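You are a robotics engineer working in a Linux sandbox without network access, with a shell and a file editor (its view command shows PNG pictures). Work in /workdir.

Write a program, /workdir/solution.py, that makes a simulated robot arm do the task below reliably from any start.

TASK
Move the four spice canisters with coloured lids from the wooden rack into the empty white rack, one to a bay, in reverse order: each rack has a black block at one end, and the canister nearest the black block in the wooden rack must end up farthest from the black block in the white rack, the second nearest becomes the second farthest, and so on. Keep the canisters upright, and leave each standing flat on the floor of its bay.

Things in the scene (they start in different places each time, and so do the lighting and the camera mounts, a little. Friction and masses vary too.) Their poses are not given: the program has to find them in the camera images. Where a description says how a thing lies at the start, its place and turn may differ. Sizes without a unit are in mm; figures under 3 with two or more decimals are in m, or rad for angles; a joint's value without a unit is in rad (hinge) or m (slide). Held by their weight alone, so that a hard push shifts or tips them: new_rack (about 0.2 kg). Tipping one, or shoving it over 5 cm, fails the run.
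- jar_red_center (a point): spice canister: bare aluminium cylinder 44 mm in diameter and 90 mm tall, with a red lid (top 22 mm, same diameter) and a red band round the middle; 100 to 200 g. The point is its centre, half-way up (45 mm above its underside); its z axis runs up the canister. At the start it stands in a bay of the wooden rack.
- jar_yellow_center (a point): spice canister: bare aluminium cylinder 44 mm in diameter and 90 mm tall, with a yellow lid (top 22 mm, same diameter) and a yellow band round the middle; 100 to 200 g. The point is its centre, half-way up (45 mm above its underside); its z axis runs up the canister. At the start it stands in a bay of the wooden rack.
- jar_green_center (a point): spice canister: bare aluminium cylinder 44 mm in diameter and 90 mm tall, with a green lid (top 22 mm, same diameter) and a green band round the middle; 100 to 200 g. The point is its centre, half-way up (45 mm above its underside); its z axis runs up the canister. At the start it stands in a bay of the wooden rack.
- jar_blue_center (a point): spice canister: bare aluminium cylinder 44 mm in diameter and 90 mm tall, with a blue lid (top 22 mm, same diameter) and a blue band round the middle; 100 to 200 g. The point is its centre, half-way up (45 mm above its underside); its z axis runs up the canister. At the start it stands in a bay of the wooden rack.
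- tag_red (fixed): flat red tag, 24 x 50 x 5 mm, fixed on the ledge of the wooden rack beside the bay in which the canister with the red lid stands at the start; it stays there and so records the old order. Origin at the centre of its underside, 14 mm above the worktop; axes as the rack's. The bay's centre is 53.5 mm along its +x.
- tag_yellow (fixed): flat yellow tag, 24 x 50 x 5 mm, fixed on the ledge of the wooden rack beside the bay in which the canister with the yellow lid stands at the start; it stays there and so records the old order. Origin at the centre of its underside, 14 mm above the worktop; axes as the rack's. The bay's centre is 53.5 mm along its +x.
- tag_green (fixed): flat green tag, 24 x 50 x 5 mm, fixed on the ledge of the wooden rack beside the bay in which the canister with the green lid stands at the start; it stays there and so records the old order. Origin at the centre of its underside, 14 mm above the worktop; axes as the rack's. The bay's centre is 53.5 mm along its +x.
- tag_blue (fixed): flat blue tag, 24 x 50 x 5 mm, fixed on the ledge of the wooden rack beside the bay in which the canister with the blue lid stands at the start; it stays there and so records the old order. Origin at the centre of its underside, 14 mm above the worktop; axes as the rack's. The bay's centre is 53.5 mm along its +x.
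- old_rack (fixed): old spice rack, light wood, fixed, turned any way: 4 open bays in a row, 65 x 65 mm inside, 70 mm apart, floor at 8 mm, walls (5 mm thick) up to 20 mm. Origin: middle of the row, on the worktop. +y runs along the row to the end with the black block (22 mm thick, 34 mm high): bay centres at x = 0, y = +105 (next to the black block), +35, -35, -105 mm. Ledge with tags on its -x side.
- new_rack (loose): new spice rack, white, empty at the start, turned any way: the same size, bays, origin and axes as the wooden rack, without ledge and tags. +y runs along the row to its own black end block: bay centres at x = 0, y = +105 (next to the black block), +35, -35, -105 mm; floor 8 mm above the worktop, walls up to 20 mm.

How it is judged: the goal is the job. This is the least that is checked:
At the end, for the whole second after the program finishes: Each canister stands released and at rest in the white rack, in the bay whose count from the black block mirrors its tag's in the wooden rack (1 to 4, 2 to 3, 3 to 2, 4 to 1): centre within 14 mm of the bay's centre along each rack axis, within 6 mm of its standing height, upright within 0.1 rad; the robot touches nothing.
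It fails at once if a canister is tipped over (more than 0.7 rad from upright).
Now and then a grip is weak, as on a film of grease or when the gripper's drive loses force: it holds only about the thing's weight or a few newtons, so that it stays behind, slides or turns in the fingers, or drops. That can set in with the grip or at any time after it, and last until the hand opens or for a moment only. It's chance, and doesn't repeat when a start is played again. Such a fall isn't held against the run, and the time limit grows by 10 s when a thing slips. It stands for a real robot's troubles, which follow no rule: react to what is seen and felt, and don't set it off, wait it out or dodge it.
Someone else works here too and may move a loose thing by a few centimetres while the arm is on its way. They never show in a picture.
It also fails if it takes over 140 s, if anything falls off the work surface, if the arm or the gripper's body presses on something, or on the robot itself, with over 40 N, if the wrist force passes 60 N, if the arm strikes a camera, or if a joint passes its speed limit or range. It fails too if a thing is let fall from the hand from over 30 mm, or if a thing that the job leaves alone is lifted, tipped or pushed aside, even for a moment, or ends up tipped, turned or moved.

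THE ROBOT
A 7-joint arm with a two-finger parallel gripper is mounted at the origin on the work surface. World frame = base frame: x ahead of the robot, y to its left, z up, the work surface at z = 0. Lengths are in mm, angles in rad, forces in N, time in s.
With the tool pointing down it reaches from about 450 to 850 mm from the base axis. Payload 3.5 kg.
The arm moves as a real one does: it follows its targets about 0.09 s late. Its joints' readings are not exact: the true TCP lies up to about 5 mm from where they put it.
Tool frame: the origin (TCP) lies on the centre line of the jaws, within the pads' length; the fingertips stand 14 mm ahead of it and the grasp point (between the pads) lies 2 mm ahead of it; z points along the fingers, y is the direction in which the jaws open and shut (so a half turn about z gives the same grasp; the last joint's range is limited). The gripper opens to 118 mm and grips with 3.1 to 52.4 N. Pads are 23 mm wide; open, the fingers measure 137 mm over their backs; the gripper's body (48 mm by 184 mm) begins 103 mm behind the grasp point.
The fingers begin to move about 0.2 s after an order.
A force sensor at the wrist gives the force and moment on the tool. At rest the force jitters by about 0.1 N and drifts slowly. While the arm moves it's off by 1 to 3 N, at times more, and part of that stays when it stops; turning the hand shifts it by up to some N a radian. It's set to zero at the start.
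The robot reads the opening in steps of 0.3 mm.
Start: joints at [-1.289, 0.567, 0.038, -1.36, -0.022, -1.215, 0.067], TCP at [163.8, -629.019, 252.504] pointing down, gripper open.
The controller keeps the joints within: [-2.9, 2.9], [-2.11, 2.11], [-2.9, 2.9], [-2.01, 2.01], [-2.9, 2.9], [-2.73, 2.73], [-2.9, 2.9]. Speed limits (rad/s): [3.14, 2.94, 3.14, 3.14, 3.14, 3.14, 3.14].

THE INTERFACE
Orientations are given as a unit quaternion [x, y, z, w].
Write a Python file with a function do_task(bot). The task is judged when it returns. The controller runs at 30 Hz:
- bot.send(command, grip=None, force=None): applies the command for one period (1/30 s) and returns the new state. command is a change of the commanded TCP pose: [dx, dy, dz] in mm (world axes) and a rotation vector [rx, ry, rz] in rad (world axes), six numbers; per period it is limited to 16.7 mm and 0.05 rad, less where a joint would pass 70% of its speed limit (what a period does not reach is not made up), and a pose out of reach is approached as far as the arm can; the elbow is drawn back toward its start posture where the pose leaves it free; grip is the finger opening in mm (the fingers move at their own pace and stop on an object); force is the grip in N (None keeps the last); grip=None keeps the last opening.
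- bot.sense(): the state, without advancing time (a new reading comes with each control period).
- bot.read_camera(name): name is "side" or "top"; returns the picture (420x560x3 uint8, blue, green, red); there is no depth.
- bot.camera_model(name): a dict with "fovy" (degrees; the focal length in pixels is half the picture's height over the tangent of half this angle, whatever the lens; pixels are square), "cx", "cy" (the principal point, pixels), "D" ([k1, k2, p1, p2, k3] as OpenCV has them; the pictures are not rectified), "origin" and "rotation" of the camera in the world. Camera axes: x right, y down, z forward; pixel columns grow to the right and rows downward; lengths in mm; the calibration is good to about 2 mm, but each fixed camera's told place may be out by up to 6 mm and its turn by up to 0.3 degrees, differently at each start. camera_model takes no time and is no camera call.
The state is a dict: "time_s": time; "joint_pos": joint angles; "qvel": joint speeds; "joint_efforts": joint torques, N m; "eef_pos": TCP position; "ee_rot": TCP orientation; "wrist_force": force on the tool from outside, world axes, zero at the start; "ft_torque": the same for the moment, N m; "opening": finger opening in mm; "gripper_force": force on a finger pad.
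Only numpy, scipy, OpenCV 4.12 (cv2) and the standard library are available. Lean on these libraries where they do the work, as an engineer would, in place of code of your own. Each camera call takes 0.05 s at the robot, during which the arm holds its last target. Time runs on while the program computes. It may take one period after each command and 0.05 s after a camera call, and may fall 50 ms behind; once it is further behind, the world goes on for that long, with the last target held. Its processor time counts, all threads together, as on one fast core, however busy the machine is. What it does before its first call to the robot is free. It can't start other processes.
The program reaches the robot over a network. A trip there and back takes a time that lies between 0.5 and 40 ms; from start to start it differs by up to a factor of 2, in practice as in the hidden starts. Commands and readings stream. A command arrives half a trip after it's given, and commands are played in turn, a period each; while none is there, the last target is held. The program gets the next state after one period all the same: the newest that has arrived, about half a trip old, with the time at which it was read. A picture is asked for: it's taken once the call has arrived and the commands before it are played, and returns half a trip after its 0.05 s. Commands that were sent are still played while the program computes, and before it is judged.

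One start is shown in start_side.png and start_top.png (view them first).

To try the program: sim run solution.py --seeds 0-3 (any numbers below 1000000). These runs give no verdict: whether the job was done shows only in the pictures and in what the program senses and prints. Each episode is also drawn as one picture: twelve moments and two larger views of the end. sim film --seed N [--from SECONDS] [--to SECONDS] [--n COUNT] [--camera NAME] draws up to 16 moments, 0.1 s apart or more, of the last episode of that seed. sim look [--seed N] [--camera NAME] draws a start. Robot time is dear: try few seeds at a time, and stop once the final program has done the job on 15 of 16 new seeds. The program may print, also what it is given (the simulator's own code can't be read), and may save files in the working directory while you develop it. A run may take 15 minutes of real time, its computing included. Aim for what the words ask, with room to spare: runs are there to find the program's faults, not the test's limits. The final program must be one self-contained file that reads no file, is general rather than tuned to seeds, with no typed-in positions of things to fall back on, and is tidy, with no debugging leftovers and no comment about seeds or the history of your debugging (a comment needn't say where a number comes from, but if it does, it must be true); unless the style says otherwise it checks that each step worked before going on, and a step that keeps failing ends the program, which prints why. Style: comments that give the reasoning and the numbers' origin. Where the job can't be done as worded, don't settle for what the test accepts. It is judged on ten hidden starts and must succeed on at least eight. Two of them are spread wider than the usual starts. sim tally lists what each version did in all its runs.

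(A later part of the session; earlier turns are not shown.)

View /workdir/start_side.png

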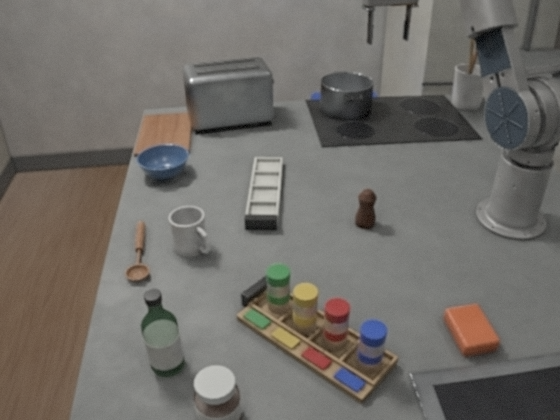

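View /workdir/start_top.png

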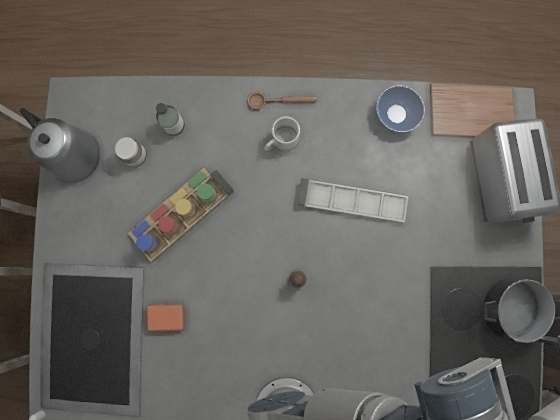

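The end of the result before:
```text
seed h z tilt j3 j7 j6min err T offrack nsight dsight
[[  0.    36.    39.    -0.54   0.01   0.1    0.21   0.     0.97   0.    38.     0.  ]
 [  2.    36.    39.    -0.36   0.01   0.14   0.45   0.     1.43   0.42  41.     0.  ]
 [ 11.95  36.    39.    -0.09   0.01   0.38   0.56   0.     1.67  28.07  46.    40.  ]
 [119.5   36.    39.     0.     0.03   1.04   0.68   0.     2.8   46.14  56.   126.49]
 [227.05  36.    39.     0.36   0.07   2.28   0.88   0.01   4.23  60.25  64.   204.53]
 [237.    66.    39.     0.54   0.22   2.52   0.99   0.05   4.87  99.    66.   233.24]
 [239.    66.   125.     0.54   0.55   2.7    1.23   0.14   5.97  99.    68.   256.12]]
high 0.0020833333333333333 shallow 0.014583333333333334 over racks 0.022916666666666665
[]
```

```bash
cd /workdir; sed -n 1,400p solution.py
```

```bash
cd /workdir; sed -n 400,760p solution.py
```

```bash
cd /workdir; sed -n '760,$p' solution.py; awk 'length>120{print FILENAME": "FNR" "length}' solution.py
```

```text
"""Move four spice canisters from the wooden rack to the white rack, in reverse order.

1. Find both racks and the lids by fitting their known shapes to both cameras' pictures.
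2. Make the two cameras and the arm agree. Their stated errors add up to more than the
   10.5 mm of play that a canister has in a bay, so the hand touches a lid and shows a
   finger pad to the side camera, and all the poses are adjusted together.
3. Carry each canister low, around whatever stands on the counter. Should it slip, it
   then lands between the fingers instead of toppling, and is set down and gripped anew.
4. Look at the white rack again just before lowering, and lower by feel.
5. Check the result with the arm out of view, and redo what is wrong.

Units: mm, rad, N, s. A rack pose is (x, y, yaw). A hand pose is (x, y, z, yaw, tilt):
yaw is the heading of the tool's x axis, and tilt leans the wrist toward that heading,
about the jaw axis, which stays level so that an upright canister fits at any tilt.
"""
from functools import cached_property
from itertools import product

import cv2
import numpy as np
from scipy import ndimage, sparse
from scipy.optimize import least_squares, minimize
from scipy.sparse.csgraph import dijkstra
from scipy.spatial.transform import Rotation

# Sizes from the task description.
COLOURS = ("red", "yellow", "green", "blue")
JAR_R, JAR_H, LID_H = 22.0, 90.0, 22.0
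FLOOR_Z, WALL_Z, BLOCK_Z = 8.0, 20.0, 34.0
LID_Z = FLOOR_Z + JAR_H
STANDING_LID_Z = JAR_H + np.array([0, FLOOR_Z, WALL_Z])  # on the counter, in a bay, on walls or tags
BAY_Y = np.array([105.0, 35.0, -35.0, -105.0])
RACK_HALF_WIDTH = 37.5      # half a bay and a wall
RACK_ENDS = (-142.5, 164.5)  # the last wall, and the far face of the block
BLOCK_Y = 153.5             # middle of the block
TAG_X, TAG_Z = -53.5, 19.0
TIP = 14.0                  # fingertips ahead of the TCP
PAD_HALF_WIDTH, FINGER_THICKNESS = 11.5, 9.5
BODY_BACK, BODY_HALF = 101.0, (24.0, 92.0)  # the gripper's body: behind the TCP; half sizes
FULL_OPENING = 118.0
PERIOD = 1 / 30

# Measured in the pictures.
BAND = (27.0, 47.0)         # the coloured band, above the canister's underside
PAD_LENGTH = 60.0           # of the black pad on each finger
# The pad appears this much outside the stated opening and behind the fingertip: the values
# that best predicted where canisters came to stand.
PAD_OUT, PAD_BACK = 2.5, 1.0
LEDGE_X = -70.0             # outer edge of the wooden rack's ledge
LOW_CLUTTER_Z = 100.0       # the mug and the pepper mill are about 80 and 90 tall
BOTTLE_Z = 165.0            # the tallest thing that stands near the racks

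# Arm geometry, fitted to recorded joint angles and TCP poses.
SHOULDER_Z, WRIST_BACK = 283.0, 326.0
# Shoulder to wrist is 498 with the elbow at its limit and 909 with the arm straight.
WRIST_RANGE = (515.0, 860.0)

# Working choices.
AREA = np.array([[150.0, -620.0], [950.0, 620.0]])  # the counter in front of the robot
TRAVEL_Z = BOTTLE_Z + TIP + 11  # empty hand
HOVER_Z = LID_Z + TIP + 14      # fingertips just above the lids, even when tilted
LOW_CARRY = BLOCK_Z + 5         # underside of a carried canister: clears every part of a rack
HIGH_CARRY = LOW_CLUTTER_Z + 25  # ... and, where there is no way round, canisters and clutter
# TCP above the canister's underside. The deep grip leaves the fingertips 10 above the
# walls and the most room to slide; the shallow one holds the body above the bottle.
GRIP_HEIGHTS = (36.0, 66.0)
OPENING = 62.0              # 9 of play on each side, yet hardly wider than the rack
SKEW = 0.35                 # how far from square to a row the jaws still clear the neighbours
GRIP_FORCE = 30.0           # 15 times the heaviest canister's weight
HAND_R = 35.0               # reach of the closed fingers' corners from the canister's axis
DOORSTEP = 85.0             # from the row to where a canister and open fingers clear the rack
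OUT_OF_ROW = 55.0           # ... and to where it has at least left its neighbours behind
# Speeds. The arm stops about 0.13 s late, so contact is only ever sought at a crawl.
FAST, CARRY, SLOW, GENTLE, CRAWL = 380.0, 190.0, 90.0, 35.0, 14.0
TURN_RATE = 1.2             # 80% of what the controller passes
TOUCH_FORCE, BUMP_FORCE = 4.0, 8.0  # above the 1 to 3 N by which a moving sensor is off
SOFT_TOUCH_FORCE = 1.3      # at a crawl the sensor jitters by only about 0.2
TRIES = 5

UP = np.array([0.0, 0.0, 1.0])


class Setback(Exception):
    """A step did not work, but may when it is tried again."""


class Failure(Exception):
    """The job cannot go on."""


# ---------------------------------------------------------------- geometry

def at_height(xy, z):
    xy = np.asarray(xy, float)
    return np.concatenate([xy, np.full(xy.shape[:-1] + (1,), z)], axis=-1)


def heading(angle):
    return np.stack([np.cos(angle), np.sin(angle)], axis=-1)


def bearing(point):
    return np.arctan2(point[..., 1], point[..., 0])


def wrap(angle, period=2 * np.pi):
    return (angle + period / 2) % period - period / 2


def distance(a, b):
    return np.linalg.norm(np.asarray(a)[..., :2] - np.asarray(b)[..., :2], axis=-1)


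def grid_points(xs, ys):
    return np.array(list(product(xs, ys)), float)


def to_world(rack, local):
    return rack[:2] + np.asarray(local) @ heading(rack[2] + np.array([0, np.pi / 2]))


def to_rack(rack, xy):
    return (xy - rack[:2]) @ heading(rack[2] + np.array([0, np.pi / 2])).T


def off_rack(rack, xy, left=-RACK_HALF_WIDTH):
    """Distance from a rack's footprint; zero above it."""
    local = to_rack(rack, xy)
    return distance(local, np.clip(local, (left, RACK_ENDS[0]), (RACK_HALF_WIDTH, RACK_ENDS[1])))


def hand_rotation(pose):
    return Rotation.from_euler("ZYX", [pose[3], pose[4], np.pi])


def with_z(pose, z):
    return np.r_[pose[:2], z, pose[3:]]


# ---------------------------------------------------------------- pictures

class Camera:
    """A camera model, with a correction (shift, rotation vector) to its stated pose."""

    def __init__(self, model, correction=np.zeros(6)):
        focal = 210.0 / np.tan(np.radians(model["fovy"]) / 2)  # pictures are 420 high
        self.K = np.array([[focal, 0, model["cx"]], [0, focal, model["cy"]], [0, 0, 1]])
        self.D = np.asarray(model["D"], float)
        self.origin = model["origin"] + correction[:3]
        self.R = (Rotation.from_rotvec(correction[3:]) * Rotation.from_quat(model["rotation"])).as_matrix()

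    def project(self, points):
        local = (np.reshape(points, (-1, 3)) - self.origin) @ self.R
        pixels = cv2.projectPoints(local, np.zeros(3), np.zeros(3), self.K, self.D)[0]
        return pixels.reshape(np.shape(points)[:-1] + (2,))

    def back_project(self, pixel, z):
        flat = cv2.undistortPoints(np.reshape(pixel, (1, 1, 2)).astype(float), self.K, self.D)
        ray = self.R @ np.append(flat, 1.0)
        return self.origin + ray * (z - self.origin[2]) / ray[2]

    def pixel_size(self, point):
        return np.linalg.norm(point - self.origin) / self.K[0, 0]

    def plan(self, image, z, box, step):
        """The image resampled on the level plane at z: columns run along x, rows along y."""
        corner = np.append(box[0], z) - self.origin
        to_camera = self.R.T @ np.column_stack([[step, 0, 0], [0, step, 0], corner])
        size = tuple(int(n) for n in np.round((box[1] - box[0]) / step))
        maps = cv2.initUndistortRectifyMap(self.K, self.D, np.linalg.inv(to_camera), np.eye(3), size, cv2.CV_32FC1)
        return cv2.remap(image, *maps, cv2.INTER_LINEAR)


def disc(size):
    return cv2.getStructuringElement(cv2.MORPH_ELLIPSE, (size, size))


def blur(image, sigma):
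    return cv2.GaussianBlur(image, (0, 0), sigma)


class Picture:
    """An image and its feature maps. All are ratios, so the strength of the light cancels."""

    def __init__(self, camera, image):
        self.camera = camera
        self.image = np.float32(image)

    def sample(self, feature, points):
        pixels = np.float32(self.camera.project(points)).reshape(1, -1, 2)
        return cv2.remap(feature, pixels, None, cv2.INTER_CUBIC, borderMode=cv2.BORDER_REPLICATE).ravel()

    @cached_property
    def tone(self):
        return np.log(blur(cv2.cvtColor(self.image, cv2.COLOR_BGR2GRAY), 0.6) + 10.0)

    @cached_property
    def walls(self):
        """Thin bright colourless lines, 0 to 1: the white rack's wall tops show in any light."""
        ridge = cv2.morphologyEx(self.tone, cv2.MORPH_TOPHAT, disc(5))
        b, g, r = cv2.split(blur(self.image, 1.0))
        colourless = np.clip(2.0 - np.abs(r - b) / (g + 10.0) / 0.15, 0, 1)
        return blur(np.tanh(ridge / 0.15) * colourless, 0.7)

    @cached_property
    def chroma(self):
        """Strength of each lid colour; wood, whose green is midway between red and blue, gives 0."""
        b, g, r = cv2.split(self.image / np.median(self.image[::8, ::8]))
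        maps = (np.minimum(r - g, r - 2 * g + b), np.minimum(2 * g - r - b, r - b),
                1.5 * np.minimum(g - r, g - b), b - np.maximum(g, r))
        return {colour: np.maximum(m, 0) for colour, m in zip(COLOURS, maps)}

    @cached_property
    def tint(self):
        """Colour without brightness, relative to the counter, which fills most of the middle."""
        tint = np.log(blur(self.image, 1.0) + 10.0)
        tint -= tint.mean(axis=2, keepdims=True)
        return tint - np.median(tint[140:330:4, 140:420:4], axis=(0, 1))

    @cached_property
    def lighter(self):
        """Tone above that of the counter round about."""
        return self.tone - np.float32(cv2.medianBlur(np.uint8(self.tone * 40), 71)) / 40

    @cached_property
    def black(self):
        """0 to 1, from the tone of a shadow to that of a rack's block."""
        return np.clip((-0.2 - self.lighter) / 0.4, 0, 1)

    @cached_property
    def edges(self):
        """Outlines sharper than the counter's mottling and glare."""
        return np.hypot(cv2.Sobel(self.tone, -1, 1, 0), cv2.Sobel(self.tone, -1, 0, 1)) / 8 > 0.06

    @cached_property
    def things(self):
        """1 on whatever is neither counter nor shadow.

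        Shadows are nearly colourless and at most halve the light, so a thing is coloured,
        or has a bright rim, or an outline that is lighter than the counter or nearly black.
        """
        marks = ((np.linalg.norm(self.tint, axis=2) > 0.15) | (self.walls > 0.45)
                 | (self.edges & ((self.lighter > 0.15) | (self.lighter < -0.65))))
        return cv2.morphologyEx(np.float32(marks), cv2.MORPH_CLOSE, disc(7))


def match_shapes(feature, shapes, reach, softness, covers=()):
    """Find convex shapes, a list of (pixels, value) painted in turn, within `reach` pixels.

    `covers` are the outlines of whatever hides part of them.
    Both sides are band-passed, so that outlines count and even shading does not.
    Returns the shift in pixels and the likeness (a normalised correlation).
    """
    pixels = np.vstack([points for points, _ in shapes])
    low = np.floor(pixels.min(axis=0)).astype(int) - 7
    size = np.ceil(pixels.max(axis=0)).astype(int) + 8 - low
    fine = np.zeros(size[::-1] * 8, np.float32)  # painted 8 times too large, for sub-pixel outlines
    for points, value in [*shapes, *((cover, 0.0) for cover in covers)]:
        cv2.fillConvexPoly(fine, cv2.convexHull(np.int32(np.round((points - low + 0.5) * 8 - 0.5))), value)
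    template = blur(cv2.resize(fine, tuple(size), interpolation=cv2.INTER_AREA), softness)
    window = cv2.getRectSubPix(feature, tuple(size + 2 * reach), tuple(low + (size - 1) / 2))
    template, window = (blur(image, 1.0) - blur(image, 2.5) for image in (template, window))
    response = cv2.matchTemplate(window, template, cv2.TM_CCORR)
    u, v = np.add(cv2.minMaxLoc(response[1:-1, 1:-1].copy())[3], 1)
    vertex = [(a - c) / (2 * min(a - 2 * b + c, -1e-9))
              for a, b, c in (response[v, u - 1:u + 2], response[v - 1:v + 2, u])]
    patch = window[v:v + size[1], u:u + size[0]]
    likeness = response[v, u] / (np.linalg.norm(template) * (np.linalg.norm(patch) + 0.02))
    return np.array([u, v]) - reach + np.clip(vertex, -1, 1), likeness


# ---------------------------------------------------------------- canisters and finger pad

RIM = at_height(JAR_R * heading(np.linspace(0, 2 * np.pi, 24, endpoint=False)), 0.0)
SEEN = 0.5  # likeness: lids in plain view give 0.5 to 0.9, tags and the bowl mostly less


def sight_jar(picture, colour, lid, reach, covers=()):
    """Pixel of the lid's centre and likeness, for an upright canister within `reach` mm of `lid`."""
    camera = picture.camera

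    def section(low, high):
        return camera.project(jar_solid(lid, low, high))

    # The top catches the most light. The cameras blur colour by about 1.2 pixels.
    shapes = [(section(*BAND), 0.5), (section(BAND[1], JAR_H), 0.0),
              (section(JAR_H - LID_H, JAR_H), 0.7), (section(JAR_H, JAR_H), 1.0)]
    shift, likeness = match_shapes(picture.chroma[colour], shapes, int(reach / camera.pixel_size(lid)) + 2, 1.2,
                                   [camera.project(cover) for cover in covers])
    return camera.project(lid) + shift, likeness


def lid_candidates(top, colour):
    """(lid, likeness) for the lid-sized patches of a colour anywhere on the counter, best first."""
    step = 3.0
    plan = np.clip(top.camera.plan(top.chroma[colour], LID_Z, AREA, step) / 0.4, 0, 1)
    inside, around = disc(13), disc(29) - np.pad(disc(21), 4)  # within 20, and 32 to 44, of a centre
    score = cv2.filter2D(plan, -1, inside / inside.sum()) - cv2.filter2D(plan, -1, around / around.sum())
    rows, cols = np.nonzero((score == cv2.dilate(score, disc(7))) & (score > 0.15))
    found = []
    for i in np.argsort(-score[rows, cols])[:14]:
        # A lid may merge with its tag into one patch, and then lies well off the patch's middle.
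        pixel, likeness = sight_jar(top, colour, at_height(AREA[0] + step * np.array([cols[i], rows[i]]), LID_Z), JAR_R)
        found.append((top.camera.back_project(pixel, LID_Z), likeness))
    return sorted(found, key=lambda candidate: -candidate[1])[:4]


def jar_solid(lid, low=0.0, high=JAR_H):
    """Points on the two rims of a canister's part between these heights."""
    return np.vstack([lid + RIM + UP * (h - JAR_H) for h in (low, high)])


class HandShape:
    """Corners of the gripper's parts; the near and far fingers are those from a camera."""

    def __init__(self, position, rotation, opening, camera):
        def prism(half_width, profile):
            return position + rotation.apply([(x, near * y, z) for x in (-half_width, half_width) for y, z in profile])

        near = np.sign(rotation.apply([0, 1, 0]) @ (camera.origin - position))
        inner, outer = opening / 2, opening / 2 + FINGER_THICKNESS
        pad, tip = inner + PAD_OUT, TIP - PAD_BACK
        self.body = prism(BODY_HALF[0], list(product((-BODY_HALF[1], BODY_HALF[1]), (-BODY_BACK, -2 * BODY_BACK))))
        self.near_finger = prism(PAD_HALF_WIDTH, list(product((inner, outer), (TIP, -BODY_BACK))))
        self.far_pad = prism(PAD_HALF_WIDTH, [(-pad, tip), (-pad, tip - PAD_LENGTH)])
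        # Up to a little above the pad; it tapers to about 4 at the tip.
        self.far_finger = prism(PAD_HALF_WIDTH, [(-pad, tip), (-pad - 4, tip), (-pad, TIP - 75), (-outer, TIP - 75)])


def sight_pad(picture, hand):
    """Shift in pixels, and likeness, of the black pad that faces the camera."""
    # The metal finger behind the pad is about a third as much darker than the counter.
    shapes = [(picture.camera.project(hand.far_finger), 0.3), (picture.camera.project(hand.far_pad), 1.0)]
    return match_shapes(-np.exp(picture.tone) / 100, shapes, 9, 0.8)


# ---------------------------------------------------------------- racks

# Points in a rack's frame: along the wall tops (less the one against the block), and
# where there is no wall: around the rack and in the middle of the bays.
WALLS = ([grid_points((x,), range(-140, 141, 5)) for x in (-35, 35)]
         + [grid_points(range(-30, 31, 5), (y,)) for y in (-140, -70, 0, 70)])
WALL_POINTS = np.vstack(WALLS)
PLAIN_POINTS = np.vstack([grid_points((-47, 47), range(-140, 141, 10)), grid_points(range(-30, 31, 10), (-152,)),
                          grid_points((-12, 0, 12), np.add.outer(BAY_Y, (-12, 0, 12)).ravel())])
BLOCK_POINTS = grid_points(range(-30, 31, 10), (BLOCK_Y - 4, BLOCK_Y + 4))


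def on_walls(picture, rack, points=WALL_POINTS):
    return picture.sample(picture.walls, at_height(to_world(rack, points), WALL_Z)).mean()


def wall_contrast(picture, rack, points=WALL_POINTS):
    return on_walls(picture, rack, points) - on_walls(picture, rack, PLAIN_POINTS)


def weakest_wall(picture, rack):
    """The toaster and the arm have long bright lines too, but only the rack has all six."""
    return min(wall_contrast(picture, rack, wall) for wall in WALLS)


class RackModel:
    """What the white rack should look like, as weighted points on the pictures' feature maps.

    The long walls say nothing about the place along the row. That rests on the short cross
    walls, which therefore get extra weight, on the block, and on the lids already in the
    rack (`lids`: colour to place in the rack's frame).
    """

    def __init__(self, pictures, lids=()):
        def layer(feature, z, *parts):
            weights = np.concatenate([np.full(len(points), weight / len(points)) for points, weight in parts])
            return [feature(p) for p in pictures], z, np.vstack([points for points, _ in parts]), weights

        self.pictures = pictures
        self.layers = [
            layer(lambda p: p.walls, WALL_Z, (np.vstack(WALLS[:2]), 0.55), (np.vstack(WALLS[2:]), 0.45), (PLAIN_POINTS, -1)),
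            layer(lambda p: p.black, BLOCK_Z, (BLOCK_POINTS, 0.1))]
        for colour in lids:
            inside, outside = (lids[colour] + scale * RIM[:, :2] for scale in (0.8, 1.2))
            self.layers.append(layer(lambda p: np.tanh(p.chroma[colour] / 0.4), LID_Z, (inside, 0.2), (outside, -0.2)))

    def score(self, rack, layers=slice(None)):
        return sum(picture.sample(feature, at_height(to_world(rack, points), z)) @ weights
                   for features, z, points, weights in self.layers[layers]
                   for picture, feature in zip(self.pictures, features))

    def candidates(self, box, yaws, step):
        """For each yaw the best pose with its centre in `box`; best first."""
        half = int(170 / step)
        box = box + np.array([[-half * step], [half * step]])
        plans = [blur(sum(picture.camera.plan(feature, z, box, step) for picture, feature in zip(self.pictures, features)), 0.6)
                 for features, z, _, _ in self.layers]
        peaks = []
        for yaw in yaws:
            score = 0
            for plan, (_, _, points, weights) in zip(plans, self.layers):
                cells = np.round(to_world(np.array([0, 0, yaw]), points) / step).astype(int) + half
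                stencil = np.zeros((2 * half + 1, 2 * half + 1), np.float32)
                np.add.at(stencil, (cells[:, 1], cells[:, 0]), weights)
```

```text
                np.add.at(stencil, (cells[:, 1], cells[:, 0]), weights)
                score = score + cv2.matchTemplate(plan, stencil, cv2.TM_CCORR)
            _, value, _, cell = cv2.minMaxLoc(score)
            peaks.append((value, *(box[0] + step * np.add(cell, half)), yaw))
        return [np.array(peak[1:]) for peak in sorted(peaks, reverse=True)]

    def refine(self, rack):
        """The sub-pixel pose, from the walls alone, which are the sharpest feature."""
        scale = np.array([1, 1, 100.0])  # yaw as mm at the end bays
        options = {"initial_simplex": rack * scale + 2 * np.eye(4, 3), "xatol": 0.2, "fatol": 1e-3}
        return minimize(lambda pose: -self.score(pose / scale, slice(1)), rack * scale,
                        method="Nelder-Mead", options=options).x / scale

    def near(self, rack, reach, turns):
        box = rack[:2] + [[-reach], [reach]]
        return self.refine(self.candidates(box, rack[2] + np.radians(turns), 3.0)[0])


def find_white_rack(top):
    """The white rack's pose, anywhere on the counter."""
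    model = RackModel([top])
    rack = max(map(model.refine, model.candidates(AREA, np.radians(range(0, 360, 2)), 3.0)[:10]),
               key=lambda pose: wall_contrast(top, pose) + 0.5 * weakest_wall(top, pose))
    if wall_contrast(top, rack) < 0.25:  # in plain view it gives 0.35 to 0.75
        raise Setback("the white rack is not in the top picture")
    return rack


def block_evidence(pictures, rack):
    """Signs that the white rack's block is at the +y end, to be compared with the other end.

    Darkness from above is not enough: glare can turn the block's top grey, and a shadow or
    the hob can lie at the other end. Its upright faces stay black, though.
    """
    top, side = pictures

    def tones(picture, points, heights):
        return picture.sample(picture.tone, np.vstack([at_height(to_world(rack, points), z) for z in heights]))

    across = range(-30, 31, 5)
    eye = to_rack(rack, side.camera.origin[:2])
    flank = tones(side, grid_points((np.sign(eye[0]) * RACK_HALF_WIDTH,), BLOCK_Y + np.array([-5, 0, 5])), (8, 14, 20, 26))
    if eye[1] > RACK_ENDS[1]:
        face = tones(side, grid_points(across, RACK_ENDS[1:]), (12, 22))
    else:  # only the strip above the wall shows
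        face = tones(side, grid_points(across, (-RACK_ENDS[0],)), ((WALL_Z + BLOCK_Z) / 2,))
    black_faces = -np.percentile(np.r_[flank, face], 30)
    black_top = -sum(np.median(tones(picture, BLOCK_POINTS, (BLOCK_Z,))) for picture in pictures) / 2
    # The wall against the block makes no bright line of its own.
    no_wall = -on_walls(top, rack, grid_points(across, (140,)))
    return black_faces + black_top + no_wall


def tag_evidence(picture, rack, order):
    """Mean strength of the right colour on the four places where the tags should be."""
    patch = grid_points((-6, 0, 6), (-15, 0, 15))
    return np.mean([picture.sample(picture.chroma[colour], at_height(to_world(rack, patch + (TAG_X, y)), TAG_Z))
                    for colour, y in zip(order, BAY_Y)])


def turned_round(rack):
    return rack + (0, 0, np.pi)


def find_row(top):
    """The four lids that best make a row at the bays' spacing, and that row's pose, up to a half turn."""
    best = (-np.inf, None, None)
    for choice in product(*(lid_candidates(top, colour) for colour in COLOURS)):
        lids = np.array([lid for lid, _ in choice])
        centre = lids[:, :2].mean(axis=0)
        along = np.linalg.svd(lids[:, :2] - centre)[2][0]
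        rack = np.append(centre, bearing(along) - np.pi / 2)
        local = to_rack(rack, lids[:, :2])
        misfit = distance(local[np.argsort(-local[:, 1])], grid_points((0,), BAY_Y)).max()
        score = sum(likeness for _, likeness in choice) - misfit / 50
        if misfit < 20 and score > best[0]:  # a canister can stand 15 off its bay's centre
            best = (score, dict(zip(COLOURS, lids)), rack)
    if best[1] is None:
        raise Setback("there is no row of four coloured lids in the top picture")
    return best[1:]


def order_from_block(rack, lids):
    return sorted(COLOURS, key=lambda colour: -to_rack(rack, lids[colour][:2])[1])


# ---------------------------------------------------------------- the arm

def timed(waypoints, speed):
    """One pose per period through the waypoints, at one speed or at one for each leg.

    Averaging over a short time gives the ramps and rounds the corners (by about 8 mm at carrying speed).
    """
    waypoints = np.asarray(waypoints)
    steps = np.diff(waypoints, axis=0)
    durations = np.maximum(np.linalg.norm(steps[:, :3], axis=1) / speed,
                           np.linalg.norm(steps[:, 3:], axis=1) / TURN_RATE)
    times = np.r_[0, np.cumsum(durations + 1e-9)]
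    ramp = np.hanning(int(np.clip(np.max(speed) / 14, 5, 15)))
    ticks = np.arange(2 - len(ramp), times[-1] / PERIOD + len(ramp) - 1) * PERIOD
    return np.column_stack([np.convolve(np.interp(ticks, times, column), ramp / ramp.sum(), "valid")
                            for column in waypoints.T])


class Arm:
    """Moves the hand through true poses, allowing for the error of the joints' readings."""

    def __init__(self, bot):
        self.bot = bot
        self.state = bot.sense()
        # Joint errors turn with the arm, so the TCP's error is kept as (outward, sideways, up).
        self.error = np.zeros(3)
        self.grip = FULL_OPENING
        self.sent = self.state["eef_pos"], Rotation.from_quat(self.state["ee_rot"])
        self.pose = self.measured()

    @staticmethod
    def error_at(position, error):
        return Rotation.from_euler("z", bearing(position)).apply(error)

    def measured(self):
        position = self.state["eef_pos"] + self.error_at(self.state["eef_pos"], self.error)
        yaw, tilt, _ = Rotation.from_quat(self.state["ee_rot"]).as_euler("ZYX")
        # The last joint is mid-range when the tool's x axis points away from the base.
        return np.r_[position, bearing(position) + wrap(yaw - bearing(position)), tilt]

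    def set_error(self, error):
        self.error = error
        self.pose = np.r_[self.sent[0] + self.error_at(self.sent[0], error), self.pose[3:]]

    def step(self, pose):
        position, rotation = pose[:3] - self.error_at(pose, self.error), hand_rotation(pose)
        command = np.r_[position - self.sent[0], (rotation * self.sent[1].inv()).as_rotvec()]
        self.state = self.bot.send(command, self.grip, GRIP_FORCE)
        self.sent, self.pose = (position, rotation), pose

    def wait(self, seconds):
        for _ in range(round(seconds / PERIOD)):
            self.step(self.pose)

    def follow(self, poses, stop=None):
        """Play the poses and let the arm catch up. False if `stop` cut it short."""
        for pose in [*poses, *[poses[-1]] * 5]:
            self.step(pose)
            if stop and stop():
                return False
        return True

    def back_off(self):
        """After a contact: the target has run ahead of the hand, so take it back, and 1 mm up."""
        here = self.measured()
        self.follow(np.linspace(self.pose, with_z(here, here[2] + 1), 3)[1:])

    def move(self, waypoints, speed, stop=None):
        return self.follow(timed([self.pose, *waypoints], speed), stop)

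    def arrive(self):
        """Make sure that the hand is where it was sent; the controller drops what it cannot do in time."""
        goal = self.pose
        for _ in range(TRIES):
            for _ in range(8):
                miss = self.measured() - goal
                if np.linalg.norm(miss[:3]) < 2.5 and np.linalg.norm(wrap(miss[3:])) < 0.02:
                    return
                self.step(goal)
            self.sent = self.state["eef_pos"], Rotation.from_quat(self.state["ee_rot"])
            self.pose = self.measured()
            self.move([goal], GENTLE)
        raise Setback(f"the hand cannot reach {goal.round(2)}")

    def travel(self, goal):
        """Take the empty hand up, round the base on an arc, and down to the goal."""
        share = np.linspace(0, 1, 12)[:, None]
        ends = np.array([with_z(pose, max(pose[2], TRAVEL_Z)) for pose in (self.pose, goal)])
        ends[:, :2] = np.column_stack([distance(ends, (0, 0)), bearing(ends)])
        arc = (1 - share) * ends[0] + share * ends[1]
        arc[:, :2] = arc[:, :1] * heading(arc[:, 1])
        self.move([*arc, goal], FAST)
        self.arrive()

    def pushed(self, limit):
        """A test for a force beyond `limit`, counted from now because the sensor drifts."""
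        rest = self.state["wrist_force"]
        return lambda: np.linalg.norm(self.state["wrist_force"] - rest) > limit

    def feel_down(self, z):
        """Crawl down to z. The TCP's height at contact, or None if there was none."""
        forces, heights = [], []

        def touching():
            forces.append(self.state["wrist_force"][2])
            heights.append(self.measured()[2])
            # Against the recent past, as the sensor drifts. A canister that slides in a weak
            # grip gives only a small step, which therefore counts if it lasts three periods.
            rise = np.subtract(forces[-3:], np.median(forces[-20:]))
            return rise[-1] > TOUCH_FORCE or rise.min() > SOFT_TOUCH_FORCE

        if self.move([with_z(self.pose, z)], CRAWL, touching):
            return None
        self.back_off()
        return heights[-1]

    def set_grip(self, opening):
        """Move the fingers and wait until they stand still."""
        self.grip = opening
        self.wait(0.3)  # they start 0.2 s after the order
        for _ in range(30):
            before = self.state["opening"]
            self.wait(0.1)
            if abs(self.state["opening"] - before) < 0.5:
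                return

    def holding(self):
        # A canister that is turned, or caught by the pads' edges, reads wider or narrower.
        return abs(self.state["opening"] - 2 * JAR_R) < 2.5


# ---------------------------------------------------------------- the scene

class Scene:
    """What the cameras have shown: the racks, the lids and the clutter."""

    STEP = 8.0  # cell size of the maps

    def __init__(self, bot):
        self.bot = bot
        self.models = [bot.camera_model(name) for name in ("top", "side")]
        self.cameras = [Camera(model) for model in self.models]

    def look(self, frames=1):
        return [Picture(camera, np.mean([self.bot.read_camera(name) for _ in range(frames)], axis=0, dtype=np.float32))
                for name, camera in zip(("top", "side"), self.cameras)]

    def survey(self):
        """Find everything while the arm is still out of view, and line the cameras up on it."""
        top, side = self.first = self.look(frames=2)
        self.lids, self.old_rack = find_row(top)
        self.rack = find_white_rack(top)

        # Ties are points of known height seen by both cameras, which may disagree by some 25 mm.
        self.ties = []
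        for colour, lid in self.lids.items():
            pixel, likeness = sight_jar(side, colour, lid, 22, self.jars_before(side, colour, lid))
            if likeness > SEEN:
                self.ties.append((LID_Z, top.camera.project(lid), pixel))
        self.adjust([], 0.0)

        # Which end is +y? The wooden rack's tags tell, since they lie on its -x side.
        self.rack = max((self.rack, turned_round(self.rack)), key=lambda pose: block_evidence(self.first, pose))
        self.old_rack = max((self.old_rack, turned_round(self.old_rack)),
                            key=lambda pose: tag_evidence(top, pose, order_from_block(pose, self.lids)))
        self.order = order_from_block(self.old_rack, self.lids)

        # From the side a strip of floor can pass for a wall, so the rack is sought only now, and close by.
        from_side = RackModel([side]).near(self.rack, 15 if self.ties else 27, [0])
        if wall_contrast(side, from_side) > 0.12:
            for y in BAY_Y[[0, -1]]:
                self.ties.append((WALL_Z, *(camera.project(at_height(to_world(pose, (0, y)), WALL_Z))
                                            for camera, pose in zip(self.cameras, (self.rack, from_side)))))
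        if len(self.ties) < 2:
            raise Setback("the side camera shows too little of the racks")
        self.adjust([], 0.0)

    def jars_before(self, picture, colour, lid):
        """The other canisters that stand nearer to the camera than `lid`, and so may hide it."""
        eye = picture.camera.origin
        return [jar_solid(other) for name, other in self.lids.items()
                if name != colour and distance(other, eye) < distance(lid, eye)]

    def adjust(self, pad_sightings, height_error):
        """Solve for both cameras' pose errors and the arm's error; returns the arm's.

        Each unknown is weighed against its likely size (the stated bounds over root 3),
        each measurement against its scatter: about 1 mm for a tie, half a pixel for the pad.
        """
        spread = np.r_[np.tile([3.5] * 3 + [0.003] * 3, 2), 2.5, 2.5]

        def unpack(x):
            x = x * spread
            return Camera(self.models[0], x[:6]), Camera(self.models[1], x[6:12]), np.append(x[12:], height_error)

        def residuals(x):
            top, side, error = unpack(x)
            ties = [(top.back_project(a, z) - side.back_project(b, z))[:2] for z, a, b in self.ties]
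            pads = [(side.project(point + Arm.error_at(point, error)) - pixel) / 0.5 for point, pixel in pad_sightings]
            return np.concatenate([x, *ties, *pads])

        fit = least_squares(residuals, np.zeros(14), loss="soft_l1", f_scale=2.0, xtol=1e-3)
        top, side, error = unpack(fit.x)

        def moved(point):
            return top.back_project(self.cameras[0].project(point), point[2])

        def moved_rack(rack, z):
            a, b = (moved(at_height(to_world(rack, (0, y)), z))[:2] for y in BAY_Y[[0, -1]])
            return np.append((a + b) / 2, bearing(a - b) - np.pi / 2)

        self.lids = {colour: moved(lid) for colour, lid in self.lids.items()}
        self.rack, self.old_rack = moved_rack(self.rack, WALL_Z), moved_rack(self.old_rack, LID_Z)
        self.cameras = [top, side]
        self.first[0].camera, self.first[1].camera = self.cameras
        return error

    def map_clutter(self):
        """Distance maps to the things that are to be left alone, and to the tall ones among them."""
        def plan(picture, marks, z):
            return picture.camera.plan(blur(marks, 1.0), z, AREA, self.STEP) > 0.3

        def distances(mask):
            return ndimage.distance_transform_edt(~mask) * self.STEP - self.STEP / 2

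        top, side = self.first
        rows, cols = np.indices(plan(top, top.things, 0).shape)
        self.cells = AREA[0] + self.STEP * np.stack([cols, rows], axis=-1)
        # Rub out the racks and canisters, with 12 for blur and for the wooden rack's rough pose.
        ours = np.zeros(top.things.shape, np.uint8)
        solids = [np.vstack([lid + 1.4 * RIM - UP * h for h in (0, JAR_H)]) for lid in self.lids.values()]
        for rack, left in ((self.rack, -RACK_HALF_WIDTH), (self.old_rack, LEDGE_X)):
            corners = to_world(rack, grid_points((left - 12, RACK_HALF_WIDTH + 12), np.add(RACK_ENDS, (-12, 12))))
            solids.append(np.vstack([at_height(corners, z) for z in (0, BLOCK_Z)]))
        for solid in solids:
            cv2.fillConvexPoly(ours, cv2.convexHull(np.int32(top.camera.project(solid).round())), 1)
        things = top.things * (ours == 0)
        # One camera gives no height, so a mark counts wherever it would be at any likely height.
        self.clutter = distances(np.any([plan(top, things, z) for z in (0, 40, 80)], axis=0))
        # The bottle's dark neck is where the two cameras' lines of sight to it cross, high up.
        z = BOTTLE_Z - 20
        tints = [picture.camera.plan(picture.tint, z, AREA, self.STEP) for picture in self.first]
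        self.tall = distances(plan(top, np.maximum(things, top.black * (ours == 0)), z)
                              & plan(side, np.float32(side.black > 0.9), z)
                              & (np.linalg.norm(tints[0] - tints[1], axis=2) < 0.3))

    def read(self, field, xy):
        cells = (np.asarray(xy)[..., :2] - AREA[0]) / self.STEP
        return ndimage.map_coordinates(field, [cells[..., 1].ravel(), cells[..., 0].ravel()],
                                       order=1, mode="nearest").reshape(cells.shape[:-1])

    def off_jars(self, xy, carried):
        return np.min([distance(xy, lid) for colour, lid in self.lids.items() if colour != carried], axis=0) - JAR_R

    def off_racks(self, xy):
        return np.minimum(off_rack(self.rack, xy), off_rack(self.old_rack, xy, LEDGE_X))

    def room(self, xy, carried):
        """Distance to the nearest thing that a canister carried low could hit."""
        return np.minimum(self.read(self.clutter, xy), self.off_jars(xy, carried))

    def bay(self, colour):
        return to_world(self.rack, (0, BAY_Y[::-1][self.order.index(colour)]))

    def rack_under(self, xy):
        for rack in (self.rack, self.old_rack):
            if off_rack(rack, xy[:2]) == 0:
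                return rack
        return None

    def track_rack(self, pictures, carried=None):
        """Follow the white rack, and what stands in it, if it has been moved. True if it has."""
        inside = {colour: to_rack(self.rack, lid[:2]) for colour, lid in self.lids.items()
                  if off_rack(self.rack, lid[:2]) == 0 and colour != carried}
        model = RackModel(pictures, inside)
```

```text
        model = RackModel(pictures, inside)
        found = model.near(self.rack, 60, range(-24, 25, 2))
        ends = grid_points((0,), BAY_Y[[0, -1]])
        shift = distance(to_world(found, ends), to_world(self.rack, ends)).max()
        # With the arm in the way a new fit is less sure than the old one: it has to be clearly better.
        if shift < 3 or model.score(found) < model.score(self.rack) + 0.07:
            return False
        for colour, place in inside.items():
            self.lids[colour][:2] = to_world(found, place)
        self.rack = found
        print(f"The white rack has moved by {shift:.0f} mm.")
        return True

    def jar_miss(self, side, colour, lid, arm):
        """How far from `lid` the side camera sees a canister at the hand, in mm; None if it is hidden."""
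        pose = arm.measured()
        hand = HandShape(pose[:3], hand_rotation(pose), arm.state["opening"], side.camera)
        covers = [hand.near_finger, hand.body, *self.jars_before(side, colour, lid)]
        pixel, likeness = sight_jar(side, colour, lid, 45, covers)
        if likeness < 0.4:  # lower than SEEN, because the fingers shade and mirror it
            return None
        return np.linalg.norm(pixel - side.camera.project(lid)) * side.camera.pixel_size(lid)

    def locate_jar(self, pictures, colour):
        """Find a canister anew, wherever it stands. Needs the arm out of the top camera's way."""
        top, side = pictures
        found = []
        for lid, likeness in lid_candidates(top, colour):
            # The top camera gives the line of sight and the side camera the height along it.
            # At a tag or a fallen canister it finds no lid anywhere near that height.
            pixel, from_side = sight_jar(side, colour, lid, 14, self.jars_before(side, colour, lid))
            line = np.array([top.camera.back_project(top.camera.project(lid), z) for z in STANDING_LID_Z])
            misses = distance(side.camera.project(line), pixel)
            if from_side > 0.4 and misses.min() < 3:
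                found.append((likeness + from_side, tuple(line[misses.argmin()])))
            else:
                found.append((likeness, tuple(line[0 if self.rack_under(lid) is None else 1])))
        if not found or max(found)[0] < 0.6:  # more than a tag gives from above
            raise Failure(f"the {colour} canister is not standing anywhere in view")
        self.lids[colour] = np.array(max(found)[1])

    def is_home(self, colour):
        # 10.5 is all the play there is; a canister that leans on a wall has its lid further out.
        return np.abs(to_rack(self.rack, self.lids[colour][:2]) - to_rack(self.rack, self.bay(colour))).max() < 9.5

    def over_bay(self, xy):
        """Whether a canister hanging here could be down in some bay, allowing for the fingers' give."""
        bays = grid_points((0,), BAY_Y)
        return any(np.abs(to_rack(rack, xy[:2]) - bays).max(axis=1).min() < 15 for rack in (self.rack, self.old_rack))

    def refuge(self, xy, carried):
        """The nearest bare counter that a canister can reach in a straight line while leaving the racks."""
        turns = heading(np.radians(range(0, 360, 15)))
        for reach in range(0, 161, 10):
            ways = np.linspace(np.tile(xy, (len(turns), 1)), xy + reach * turns, 8)
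            off, room = self.off_racks(ways), self.room(ways, carried)
            good = ((off[-1] > JAR_R + 12) & (np.diff(np.minimum(off, JAR_R + 12), axis=0) > -0.5).all(axis=0)
                    & (room.min(axis=0) > min(HAND_R + 8, room[0, 0] - 1)) & (room[-1] > OPENING / 2 + 14))
            if good.any():
                return ways[-1, np.where(good, off[-1], 0).argmax()]
        return xy


# ---------------------------------------------------------------- planning

def plan_route(scene, colour):
    """A way for the canister to the doorstep of its bay: (points, height of its underside).

    It leaves and enters a rack square to the row, where no neighbour is in the way.
    """
    start, bay = scene.lids[colour][:2], scene.bay(colour)
    source = scene.rack_under(start)

    def toll(xy):
        """Cost per mm: keep well away from things, off the racks, and where the arm is at ease."""
        gap = np.maximum(scene.room(xy, colour) - HAND_R, 1.0)
        radius = distance(xy, (0, 0))
        return (1 + (30 / gap) ** 2 + 3 * (scene.off_racks(xy) < JAR_R + 8)
                + (np.maximum(np.maximum(500 - radius, radius - 780), 0) / 50) ** 2)

    def doorsteps(point, rack, reaches):
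        """(doorstep, cost of the way to it) on both sides of the row; a near one is second best."""
        if rack is None:
            return [(point, 0.0)]
        doors = [(point + side * reach * heading(rack[2]), reach) for side in (-1, 1) for reach in reaches]
        return [(door, toll(np.linspace(point, door, 8)[3:]).mean() * reach + 10 * (DOORSTEP - reach))
                for door, reach in doors]

    shape, cells = scene.cells.shape[:2], scene.cells.reshape(-1, 2)
    tolls, index = toll(cells), np.arange(len(cells)).reshape(shape)
    pairs = ((index[:, :-1], index[:, 1:]), (index[:-1], index[1:]),
             (index[:-1, :-1], index[1:, 1:]), (index[:-1, 1:], index[1:, :-1]))
    a, b = (np.concatenate([pair[k].ravel() for pair in pairs]) for k in (0, 1))
    graph = sparse.csr_matrix((distance(cells[a], cells[b]) * (tolls[a] + tolls[b]) / 2, (a, b)), (len(cells),) * 2)

    options = []
    for entry, entry_cost in doorsteps(bay, scene.rack, (DOORSTEP, OUT_OF_ROW)):
        costs, towards = dijkstra(graph, False, distance(cells, entry).argmin(), return_predecessors=True)
        for way_out, exit_cost in doorsteps(start, source, (OUT_OF_ROW,)):
            nodes = [distance(cells, way_out).argmin()]
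            while towards[nodes[-1]] >= 0:
                nodes.append(towards[nodes[-1]])
            line = np.vstack([np.linspace(start, way_out, 10), cells[nodes], entry])
            line = ndimage.gaussian_filter1d(np.pad(line, ((6, 6), (0, 0)), "edge"), 2.0, axis=0, truncate=3)
            whole = np.vstack([line, np.linspace(entry, bay, 10)])
            between = np.minimum(distance(whole, start), distance(whole, bay)) > RACK_HALF_WIDTH
            if np.all(scene.room(whole[between], colour) > HAND_R + 8):
                options.append((costs[nodes[0]] + entry_cost + exit_cost, line))
    if options:
        return min(options, key=lambda option: option[0])[1], LOW_CARRY
    # No way through: go over everything, on an arc round the base.
    ends = np.array([start, bay])
    return np.linspace(*distance(ends, (0, 0)), 20)[:, None] * heading(np.linspace(*bearing(ends), 20)), HIGH_CARRY


def plan_carry(scene, colour, held=None):
    """Choose the grip for a route. Returns the grip's height and the hand poses along the route.

    The wrist cannot come closer than about 490 to the base axis while bays can be 340 from
    it, so the hand leans outward as far as it must. The lean cannot change while it holds
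    the canister: every combination of lean and of yaw at both ends is scored on the whole way.
    `held` is the (yaw, tilt, height) of a grip that has been taken already.
    """
    line, underside = plan_route(scene, colour)
    start, bay = scene.lids[colour], scene.bay(colour)
    source = scene.rack_under(start)

    def yaws(point, rack):
        """(yaw, cost): the jaws about square to the row; anything on the counter."""
        if rack is None:
            choices = [(yaw, 0.0) for yaw in np.radians(range(0, 360, 30))]
        else:
            choices = [(rack[2] + side + skew, 6 * abs(skew))
                       for side in (-np.pi / 2, np.pi / 2) for skew in (-SKEW, 0, SKEW)]
        scored = []
        for yaw, cost in choices:
            fingers = point[:2] + np.outer((-1, 1), heading(yaw + np.pi / 2)) * (OPENING / 2 + 5)
            cost += np.maximum(22 - scene.room(fingers, colour), 0).sum() / 4
            twist = wrap(yaw - bearing(point))
            if abs(twist) < 2.45:  # the last joint stops at 2.9, and a leaning wrist uses some of that
                scored.append((bearing(point) + twist, cost))
        return scored

    # The hand turns only once it is clear of the row.
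    run = np.r_[0, np.cumsum(distance(line[1:], line[:-1]))]
    share = np.interp(run, (min(OUT_OF_ROW, run[-1] / 2), run[-1] + 1e-6), (0, 1))
    # Checked: the grasp, the route, the way in and the place itself.
    xy = np.vstack([start[:2], line[::3], np.linspace(line[-1], bay, 4), bay])
    shares = np.r_[0, share[::3], np.ones(5)]
    undersides = np.r_[start[2] - JAR_H, np.full(len(xy) - 2, underside), FLOOR_Z]
    body = grid_points((-BODY_HALF[0], BODY_HALF[0]), np.linspace(-BODY_HALF[1], BODY_HALF[1], 7))

    # A canister on the counter is gripped no lower than one in a rack: it may stand by a wall.
    heights = np.add(GRIP_HEIGHTS, max(LID_Z - start[2], 0))
    # Beyond 0.54 rad the finger mounts would come within 10 of the neighbour's lid.
    grips = [yaws(start, source), np.linspace(-0.54, 0.54, 13), heights]
    if held is not None:
        grips = [[(held[0], 0.0)], held[1:2], held[2:]]
    options = []
    for (first, first_cost), tilt, height, (last, last_cost) in product(*grips, yaws(bay, scene.rack)):
        yaw = first + (last - first) * shares
        wrist = xy + WRIST_BACK * np.sin(tilt) * heading(yaw)
        stretch = np.hypot(distance(wrist, (0, 0)), undersides + height + WRIST_BACK * np.cos(tilt) - SHOULDER_Z)
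        # Swinging the elbow out gains some 70 at the near limit; nothing helps at the far one.
        cost = (first_cost + last_cost + 0.5 * abs(last - first) + 0.2 * abs(first - bearing(start)) + 3 * abs(tilt)
                + (max(WRIST_RANGE[0] - stretch.min(), 0) / 18) ** 2 + (max(stretch.max() - WRIST_RANGE[1], 0) / 8) ** 2
                + 3 * (height == heights[1]))
        options.append((cost, first, last, tilt, height))

    def with_tall_things(option):
        cost, first, last, tilt, height = option
        yaw = first + (last - first) * shares
        ahead = BODY_BACK * np.sin(tilt) + body[:, 0] * np.cos(tilt)
        points = (xy[:, None] + ahead[:, None] * heading(yaw)[:, None]
                  + body[:, 1:] * heading(yaw + np.pi / 2)[:, None])
        z = undersides[:, None] + height + BODY_BACK * np.cos(tilt) - body[:, 0] * np.sin(tilt)
        overlap = np.minimum(20 - scene.read(scene.tall, points), BOTTLE_Z + 5 - z)
        return cost + max(overlap.max(), 0) / 2

    _, first, last, tilt, height = min(sorted(options)[:120], key=with_tall_things)
    return height, np.column_stack([at_height(line, underside + height), first + (last - first) * share,
                                    np.full(len(line), tilt)])


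def plan_sightings(scene, near):
    """Pairs of hand poses, best first, that show the side camera a pad against a plain ground close to `near`.

    Seen 0.7 rad off the jaw axis, the pad is hidden by neither the body nor the other finger.
    The two of a pair are mirror images, so that a bias from the finger's flank cancels.
    """
    side = scene.first[1]
    busy = np.float32(side.edges | (side.tone < np.median(side.tone) - 0.4))
    busy = blur(np.pad(busy[10:-10, 10:-10], 10, constant_values=1), 5.0)  # the picture's rim will not do either
    options = []
    for xy in near[:2] + grid_points(range(-200, 201, 40), range(-200, 201, 40)):
        if 500 < np.hypot(*xy) < 720 and scene.read(scene.tall, xy) > FULL_OPENING / 2 + 30:
            twist = wrap(bearing(side.camera.origin[:2] - xy) + np.pi / 2 - bearing(xy), np.pi)
            pair = [np.r_[xy, HOVER_Z + 10, bearing(xy) + twist + skew, 0] for skew in (-0.7, 0.7)]
            pads = np.vstack([HandShape(pose[:3], hand_rotation(pose), FULL_OPENING, side.camera).far_pad for pose in pair])
            options.append((distance(xy, near) + 2000 * side.sample(busy, pads).mean(), pair))
    return [pair for _, pair in sorted(options, key=lambda option: option[0])]


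# ---------------------------------------------------------------- the job

class Delivery:
    """One canister, from closing the fingers on it until it stands again."""

    def __init__(self, arm, scene, colour, tolerance):
        self.arm, self.scene, self.colour, self.tolerance = arm, scene, colour, tolerance
        self.bay_blocked = False
        # Read while the hand is still empty: closing on a standing canister loads the sensor.
        self.empty_force = arm.state["wrist_force"]
        arm.set_grip(0.0)
        # The jaws centre the canister between them, but not along the pads or in height.
        pose, lid = arm.measured(), scene.lids[colour]
        self.ahead = (lid[:2] - pose[:2]) @ heading(pose[3])
        self.height = pose[2] - (lid[2] - JAR_H)

    def run(self, route):
        """Stand the canister in its bay or, after a setback, somewhere safe."""
        if not self.arm.holding():
            raise Setback(f"the fingers closed to {self.arm.state['opening']:.0f} mm")
        try:
            self.lift(route[0])
            if self.look():
                route = plan_carry(self.scene, self.colour, (*route[0, 3:], self.height))[1]
            self.carry(route, CARRY)
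            self.place()
        except Setback:
            self.set_down()
            raise

    def look(self):
        """Check the hold, since the opening does not show sliding. True if the white rack has moved."""
        pictures = self.scene.look()
        moved = self.scene.track_rack(pictures, self.colour)
        pose = self.arm.measured()
        lid = at_height(pose[:2] + self.ahead * heading(pose[3]), pose[2] - self.height + JAR_H)
        miss = self.scene.jar_miss(pictures[1], self.colour, lid, self.arm)
        if not self.arm.holding() or (miss is not None and miss > self.tolerance):
            raise Setback("it slipped in the fingers")
        return moved

    def lift(self, pose):
        """Go straight up; only a pull counts as a snag, as the floor may still be pushing."""
        arm = self.arm
        if not arm.move([pose], SLOW, lambda: arm.state["wrist_force"][2] < self.empty_force[2] - 2 * BUMP_FORCE):
            arm.back_off()
            raise Setback("it is stuck")

    def carry(self, waypoints, speed):
        """Move on the level, and stop at a bump, at a change of opening, or when the weight goes."""
        arm = self.arm
        lightness = 1.0  # the least that a canister weighs
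        while True:
            bump, rest, forces = arm.pushed(BUMP_FORCE), arm.state["wrist_force"][2], []

            def trouble():
                forces.append(arm.state["wrist_force"][2] - rest)
                return bump() or not arm.holding() or sum(forces[-6:]) / 6 > lightness

            # Slowly at first: if it has stayed behind in its bay after all, it meets the wall there.
            speeds = np.where(distance(waypoints, self.scene.lids[self.colour]) < 22, 1.5 * GENTLE, speed)
            if arm.move(waypoints, speeds, trouble):
                return arm.arrive()
            if bump():
                arm.back_off()
                raise Setback("it bumped into something")
            # The moving sensor's error is as large as the weight, so the camera has the last word.
            arm.wait(0.2)
            self.look()
            lightness *= 1.5
            waypoints = waypoints[distance(waypoints, arm.pose).argmin():]

    def place(self):
        """Look on the doorstep and again above the bay, as the rack may be moved at any time; then lower."""
        arm, scene = self.arm, self.scene
        z, tilt = arm.pose[[2, 4]]
        for _ in range(TRIES):
            if not self.look() and self.bay_blocked:
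                # Gripping it anew beside the rack cancels whatever made it miss.
                raise Setback("it met something above the floor of its bay")
            turn = wrap(scene.rack[2] + np.pi / 2 - arm.pose[3], np.pi)
            yaw = arm.pose[3] + turn - np.clip(turn, -SKEW, SKEW)
            above = np.r_[scene.bay(self.colour) - self.ahead * heading(yaw), z, yaw, tilt]
            if distance(arm.pose, above) > 1:
                self.bay_blocked = False
                self.carry(above[None], SLOW)
            elif self.lower():
                return
            else:
                self.bay_blocked = True
                self.lift(above)
        raise Setback("the white rack does not stay put")

    def lower(self):
        """True if the canister came to rest at the floor's height, False if nearer that of a wall's top."""
        arm = self.arm
        if not arm.move([with_z(arm.pose, WALL_Z + 8 + self.height)], SLOW, arm.pushed(TOUCH_FORCE)):
            arm.back_off()
            return False
        contact = arm.feel_down(FLOOR_Z - 5 + self.height)
        if contact is None:
            raise Setback("no floor was felt under it")
        return contact - self.height < (FLOOR_Z + WALL_Z) / 2

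    def set_down(self):
        """Stand a badly held canister where it is, if that is a bay, or else on the nearest bare counter.

        It may hang low or rest on a wall, so it is only ever moved away from the racks, and slowly.
        """
        arm, scene = self.arm, self.scene
        if arm.state["opening"] < JAR_R:
            return  # it is gone
        if self.bay_blocked or not scene.over_bay(arm.pose):
            spot = scene.refuge(arm.pose[:2], self.colour)
            if not arm.move([np.r_[spot, arm.pose[2:]]], GENTLE, arm.pushed(BUMP_FORCE)):
                arm.back_off()
        ground = 0.0 if scene.rack_under(arm.pose) is None else FLOOR_Z
        # Feel all the way down, but keep the fingertips above the walls.
        arm.feel_down(max(ground + self.height - 3, WALL_Z + TIP + 5))


class Job:
    def __init__(self, bot):
        self.arm = Arm(bot)
        self.scene = Scene(bot)
        self.attempts = dict.fromkeys(COLOURS, 0)

    def run(self):
        scene = self.scene
        persist("finding the racks", scene.survey)
        print("Order from the block in the wooden rack:", ", ".join(scene.order))
        scene.map_clutter()
        self.calibrate()
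        for _ in range(TRIES):
            # Nearest the side camera first, so that no neighbour hides the one being lifted.
            for colour in sorted(COLOURS, key=lambda c: distance(scene.lids[c], scene.cameras[1].origin)):
                persist(f"moving the {colour} canister", lambda: self.transfer(colour),
                        lambda: self.look_again(scene.lids[colour], [colour]))
            self.look_again(scene.rack, COLOURS)
            if all(scene.is_home(colour) for colour in COLOURS):
                worst = max(distance(scene.lids[colour], scene.bay(colour)) for colour in COLOURS)
                print(f"All four canisters stand in their bays, within {worst:.1f} mm of the centres.")
                return
        raise Failure("the canisters keep ending up outside their bays")

    def calibrate(self):
        """Tie the arm to the cameras, with the pad seen near each rack and the height taken by touch.

        The side camera alone cannot tell a hand that is too high from one that is too far off.
        """
        arm, scene = self.arm, self.scene
        sightings = []
        for rack in (scene.rack, scene.old_rack):
            pairs = iter(plan_sightings(scene, rack)[::3])
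            sightings += persist("sighting the finger pad", lambda: self.show_pad(next(pairs, None)))
        arm.set_error(scene.adjust(sightings, 0.0))
        height_error = persist("touching a lid", self.touch_lid, lambda: self.look_again(scene.old_rack, COLOURS))
        arm.set_error(scene.adjust(sightings, height_error))

    def show_pad(self, poses):
        """For each pose: where the joints put a corner of the pad, and the pixel at which it is seen."""
        arm = self.arm
        if poses is None:
            raise Failure("there is no free place at which to show the hand to the side camera")
        arm.travel(poses[0])
        sightings = []
        for pose in poses:
            if pose is not poses[0]:
                arm.move([pose], SLOW)
            arm.wait(0.1)
            side = self.scene.look()[1]
            hand = HandShape(arm.state["eef_pos"], Rotation.from_quat(arm.state["ee_rot"]), FULL_OPENING, side.camera)
            shift, likeness = sight_pad(side, hand)
            if likeness < SEEN:
                raise Setback("the pad does not stand out")
            sightings.append((hand.far_pad[0], side.camera.project(hand.far_pad[0]) + shift))
        return sightings

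    def touch_lid(self):
        """The error of the arm's height, from the closed fingertips on a lid."""
        arm = self.arm
        lid = min(self.scene.lids.values(), key=lambda lid: abs(np.hypot(*lid[:2]) - 600))
        arm.grip = 0.0
        arm.travel(np.r_[lid[:2], LID_Z + TIP + 9, arm.pose[3], 0])
        contact = arm.feel_down(LID_Z + TIP - 8)  # the arm is out by 5 at most
        arm.move([with_z(arm.pose, HOVER_Z)], SLOW)
        if contact is None:
            raise Setback("the fingertips met no lid")
        return arm.error[2] + LID_Z + TIP - contact

    def look_again(self, target, colours):
        """Swing the arm to the other side of the counter and find the rack and these canisters anew."""
        side = -0.8 if bearing(target) > 0 else 0.8
        self.arm.travel(np.r_[560 * heading(side), TRAVEL_Z + 30, side, 0])
        pictures = self.scene.look()
        self.scene.track_rack(pictures)
        for colour in colours:
            self.scene.locate_jar(pictures, colour)

    def transfer(self, colour):
        """Move one canister, unless it is in its bay; the hand ends open and above the lids."""
        arm, scene = self.arm, self.scene
        if scene.is_home(colour):
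            return
        height, route = plan_carry(scene, colour)
        # The side camera places a standing canister within about 3, a held one within about 5.
        # The tolerance grows with each attempt, so that a poor view cannot hold the job up for good.
        tolerance = 5 + 1.5 * self.attempts[colour]
        self.attempts[colour] += 1
        try:
            self.approach(colour, height, route[0], tolerance)
            Delivery(arm, scene, colour, tolerance + 2).run(route)
        finally:
            if arm.grip != OPENING:
                arm.set_grip(OPENING)
                scene.lids[colour] = at_height(arm.pose[:2], LID_Z)
            arm.move([with_z(arm.pose, max(arm.pose[2], HOVER_Z))], CARRY)

    def approach(self, colour, height, above, tolerance):
        """Bring the open fingers down round the canister, after a last check that it is still there."""
        arm, lid = self.arm, self.scene.lids[colour]
        arm.grip = OPENING
        arm.travel(with_z(above, HOVER_Z + max(lid[2] - LID_Z, 0)))
        miss = self.scene.jar_miss(self.scene.look()[1], colour, lid, arm)
        if miss is not None and miss > tolerance:
            raise Setback(f"it stands {miss:.0f} mm from where it was")
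        # Gently until the fingertips are past the lid's rim.
        bump = arm.pushed(BUMP_FORCE)
        if not (arm.move([with_z(above, lid[2] + TIP - 3)], GENTLE, bump)
                and arm.move([with_z(above, lid[2] - JAR_H + height)], SLOW, bump)):
            arm.back_off()
            raise Setback("a finger met something on the way down")
        arm.arrive()


def persist(what, step, prepare=None):
    """Run a step until it works, with `prepare` between the tries."""
    for _ in range(TRIES):
        try:
            return step()
        except Setback as setback:
            print(f"Setback in {what}: {setback}.")
            if prepare:
                prepare()
    raise Failure(f"{what} failed {TRIES} times")


def do_task(bot):
    cv2.setNumThreads(1)  # the time of all threads counts, and these images are small
    try:
        Job(bot).run()
    except (Failure, Setback) as reason:
        print(f"Stopped: {reason}.")
solution.py: 377 125
solution.py: 392 128
solution.py: 441 123
solution.py: 958 124
```

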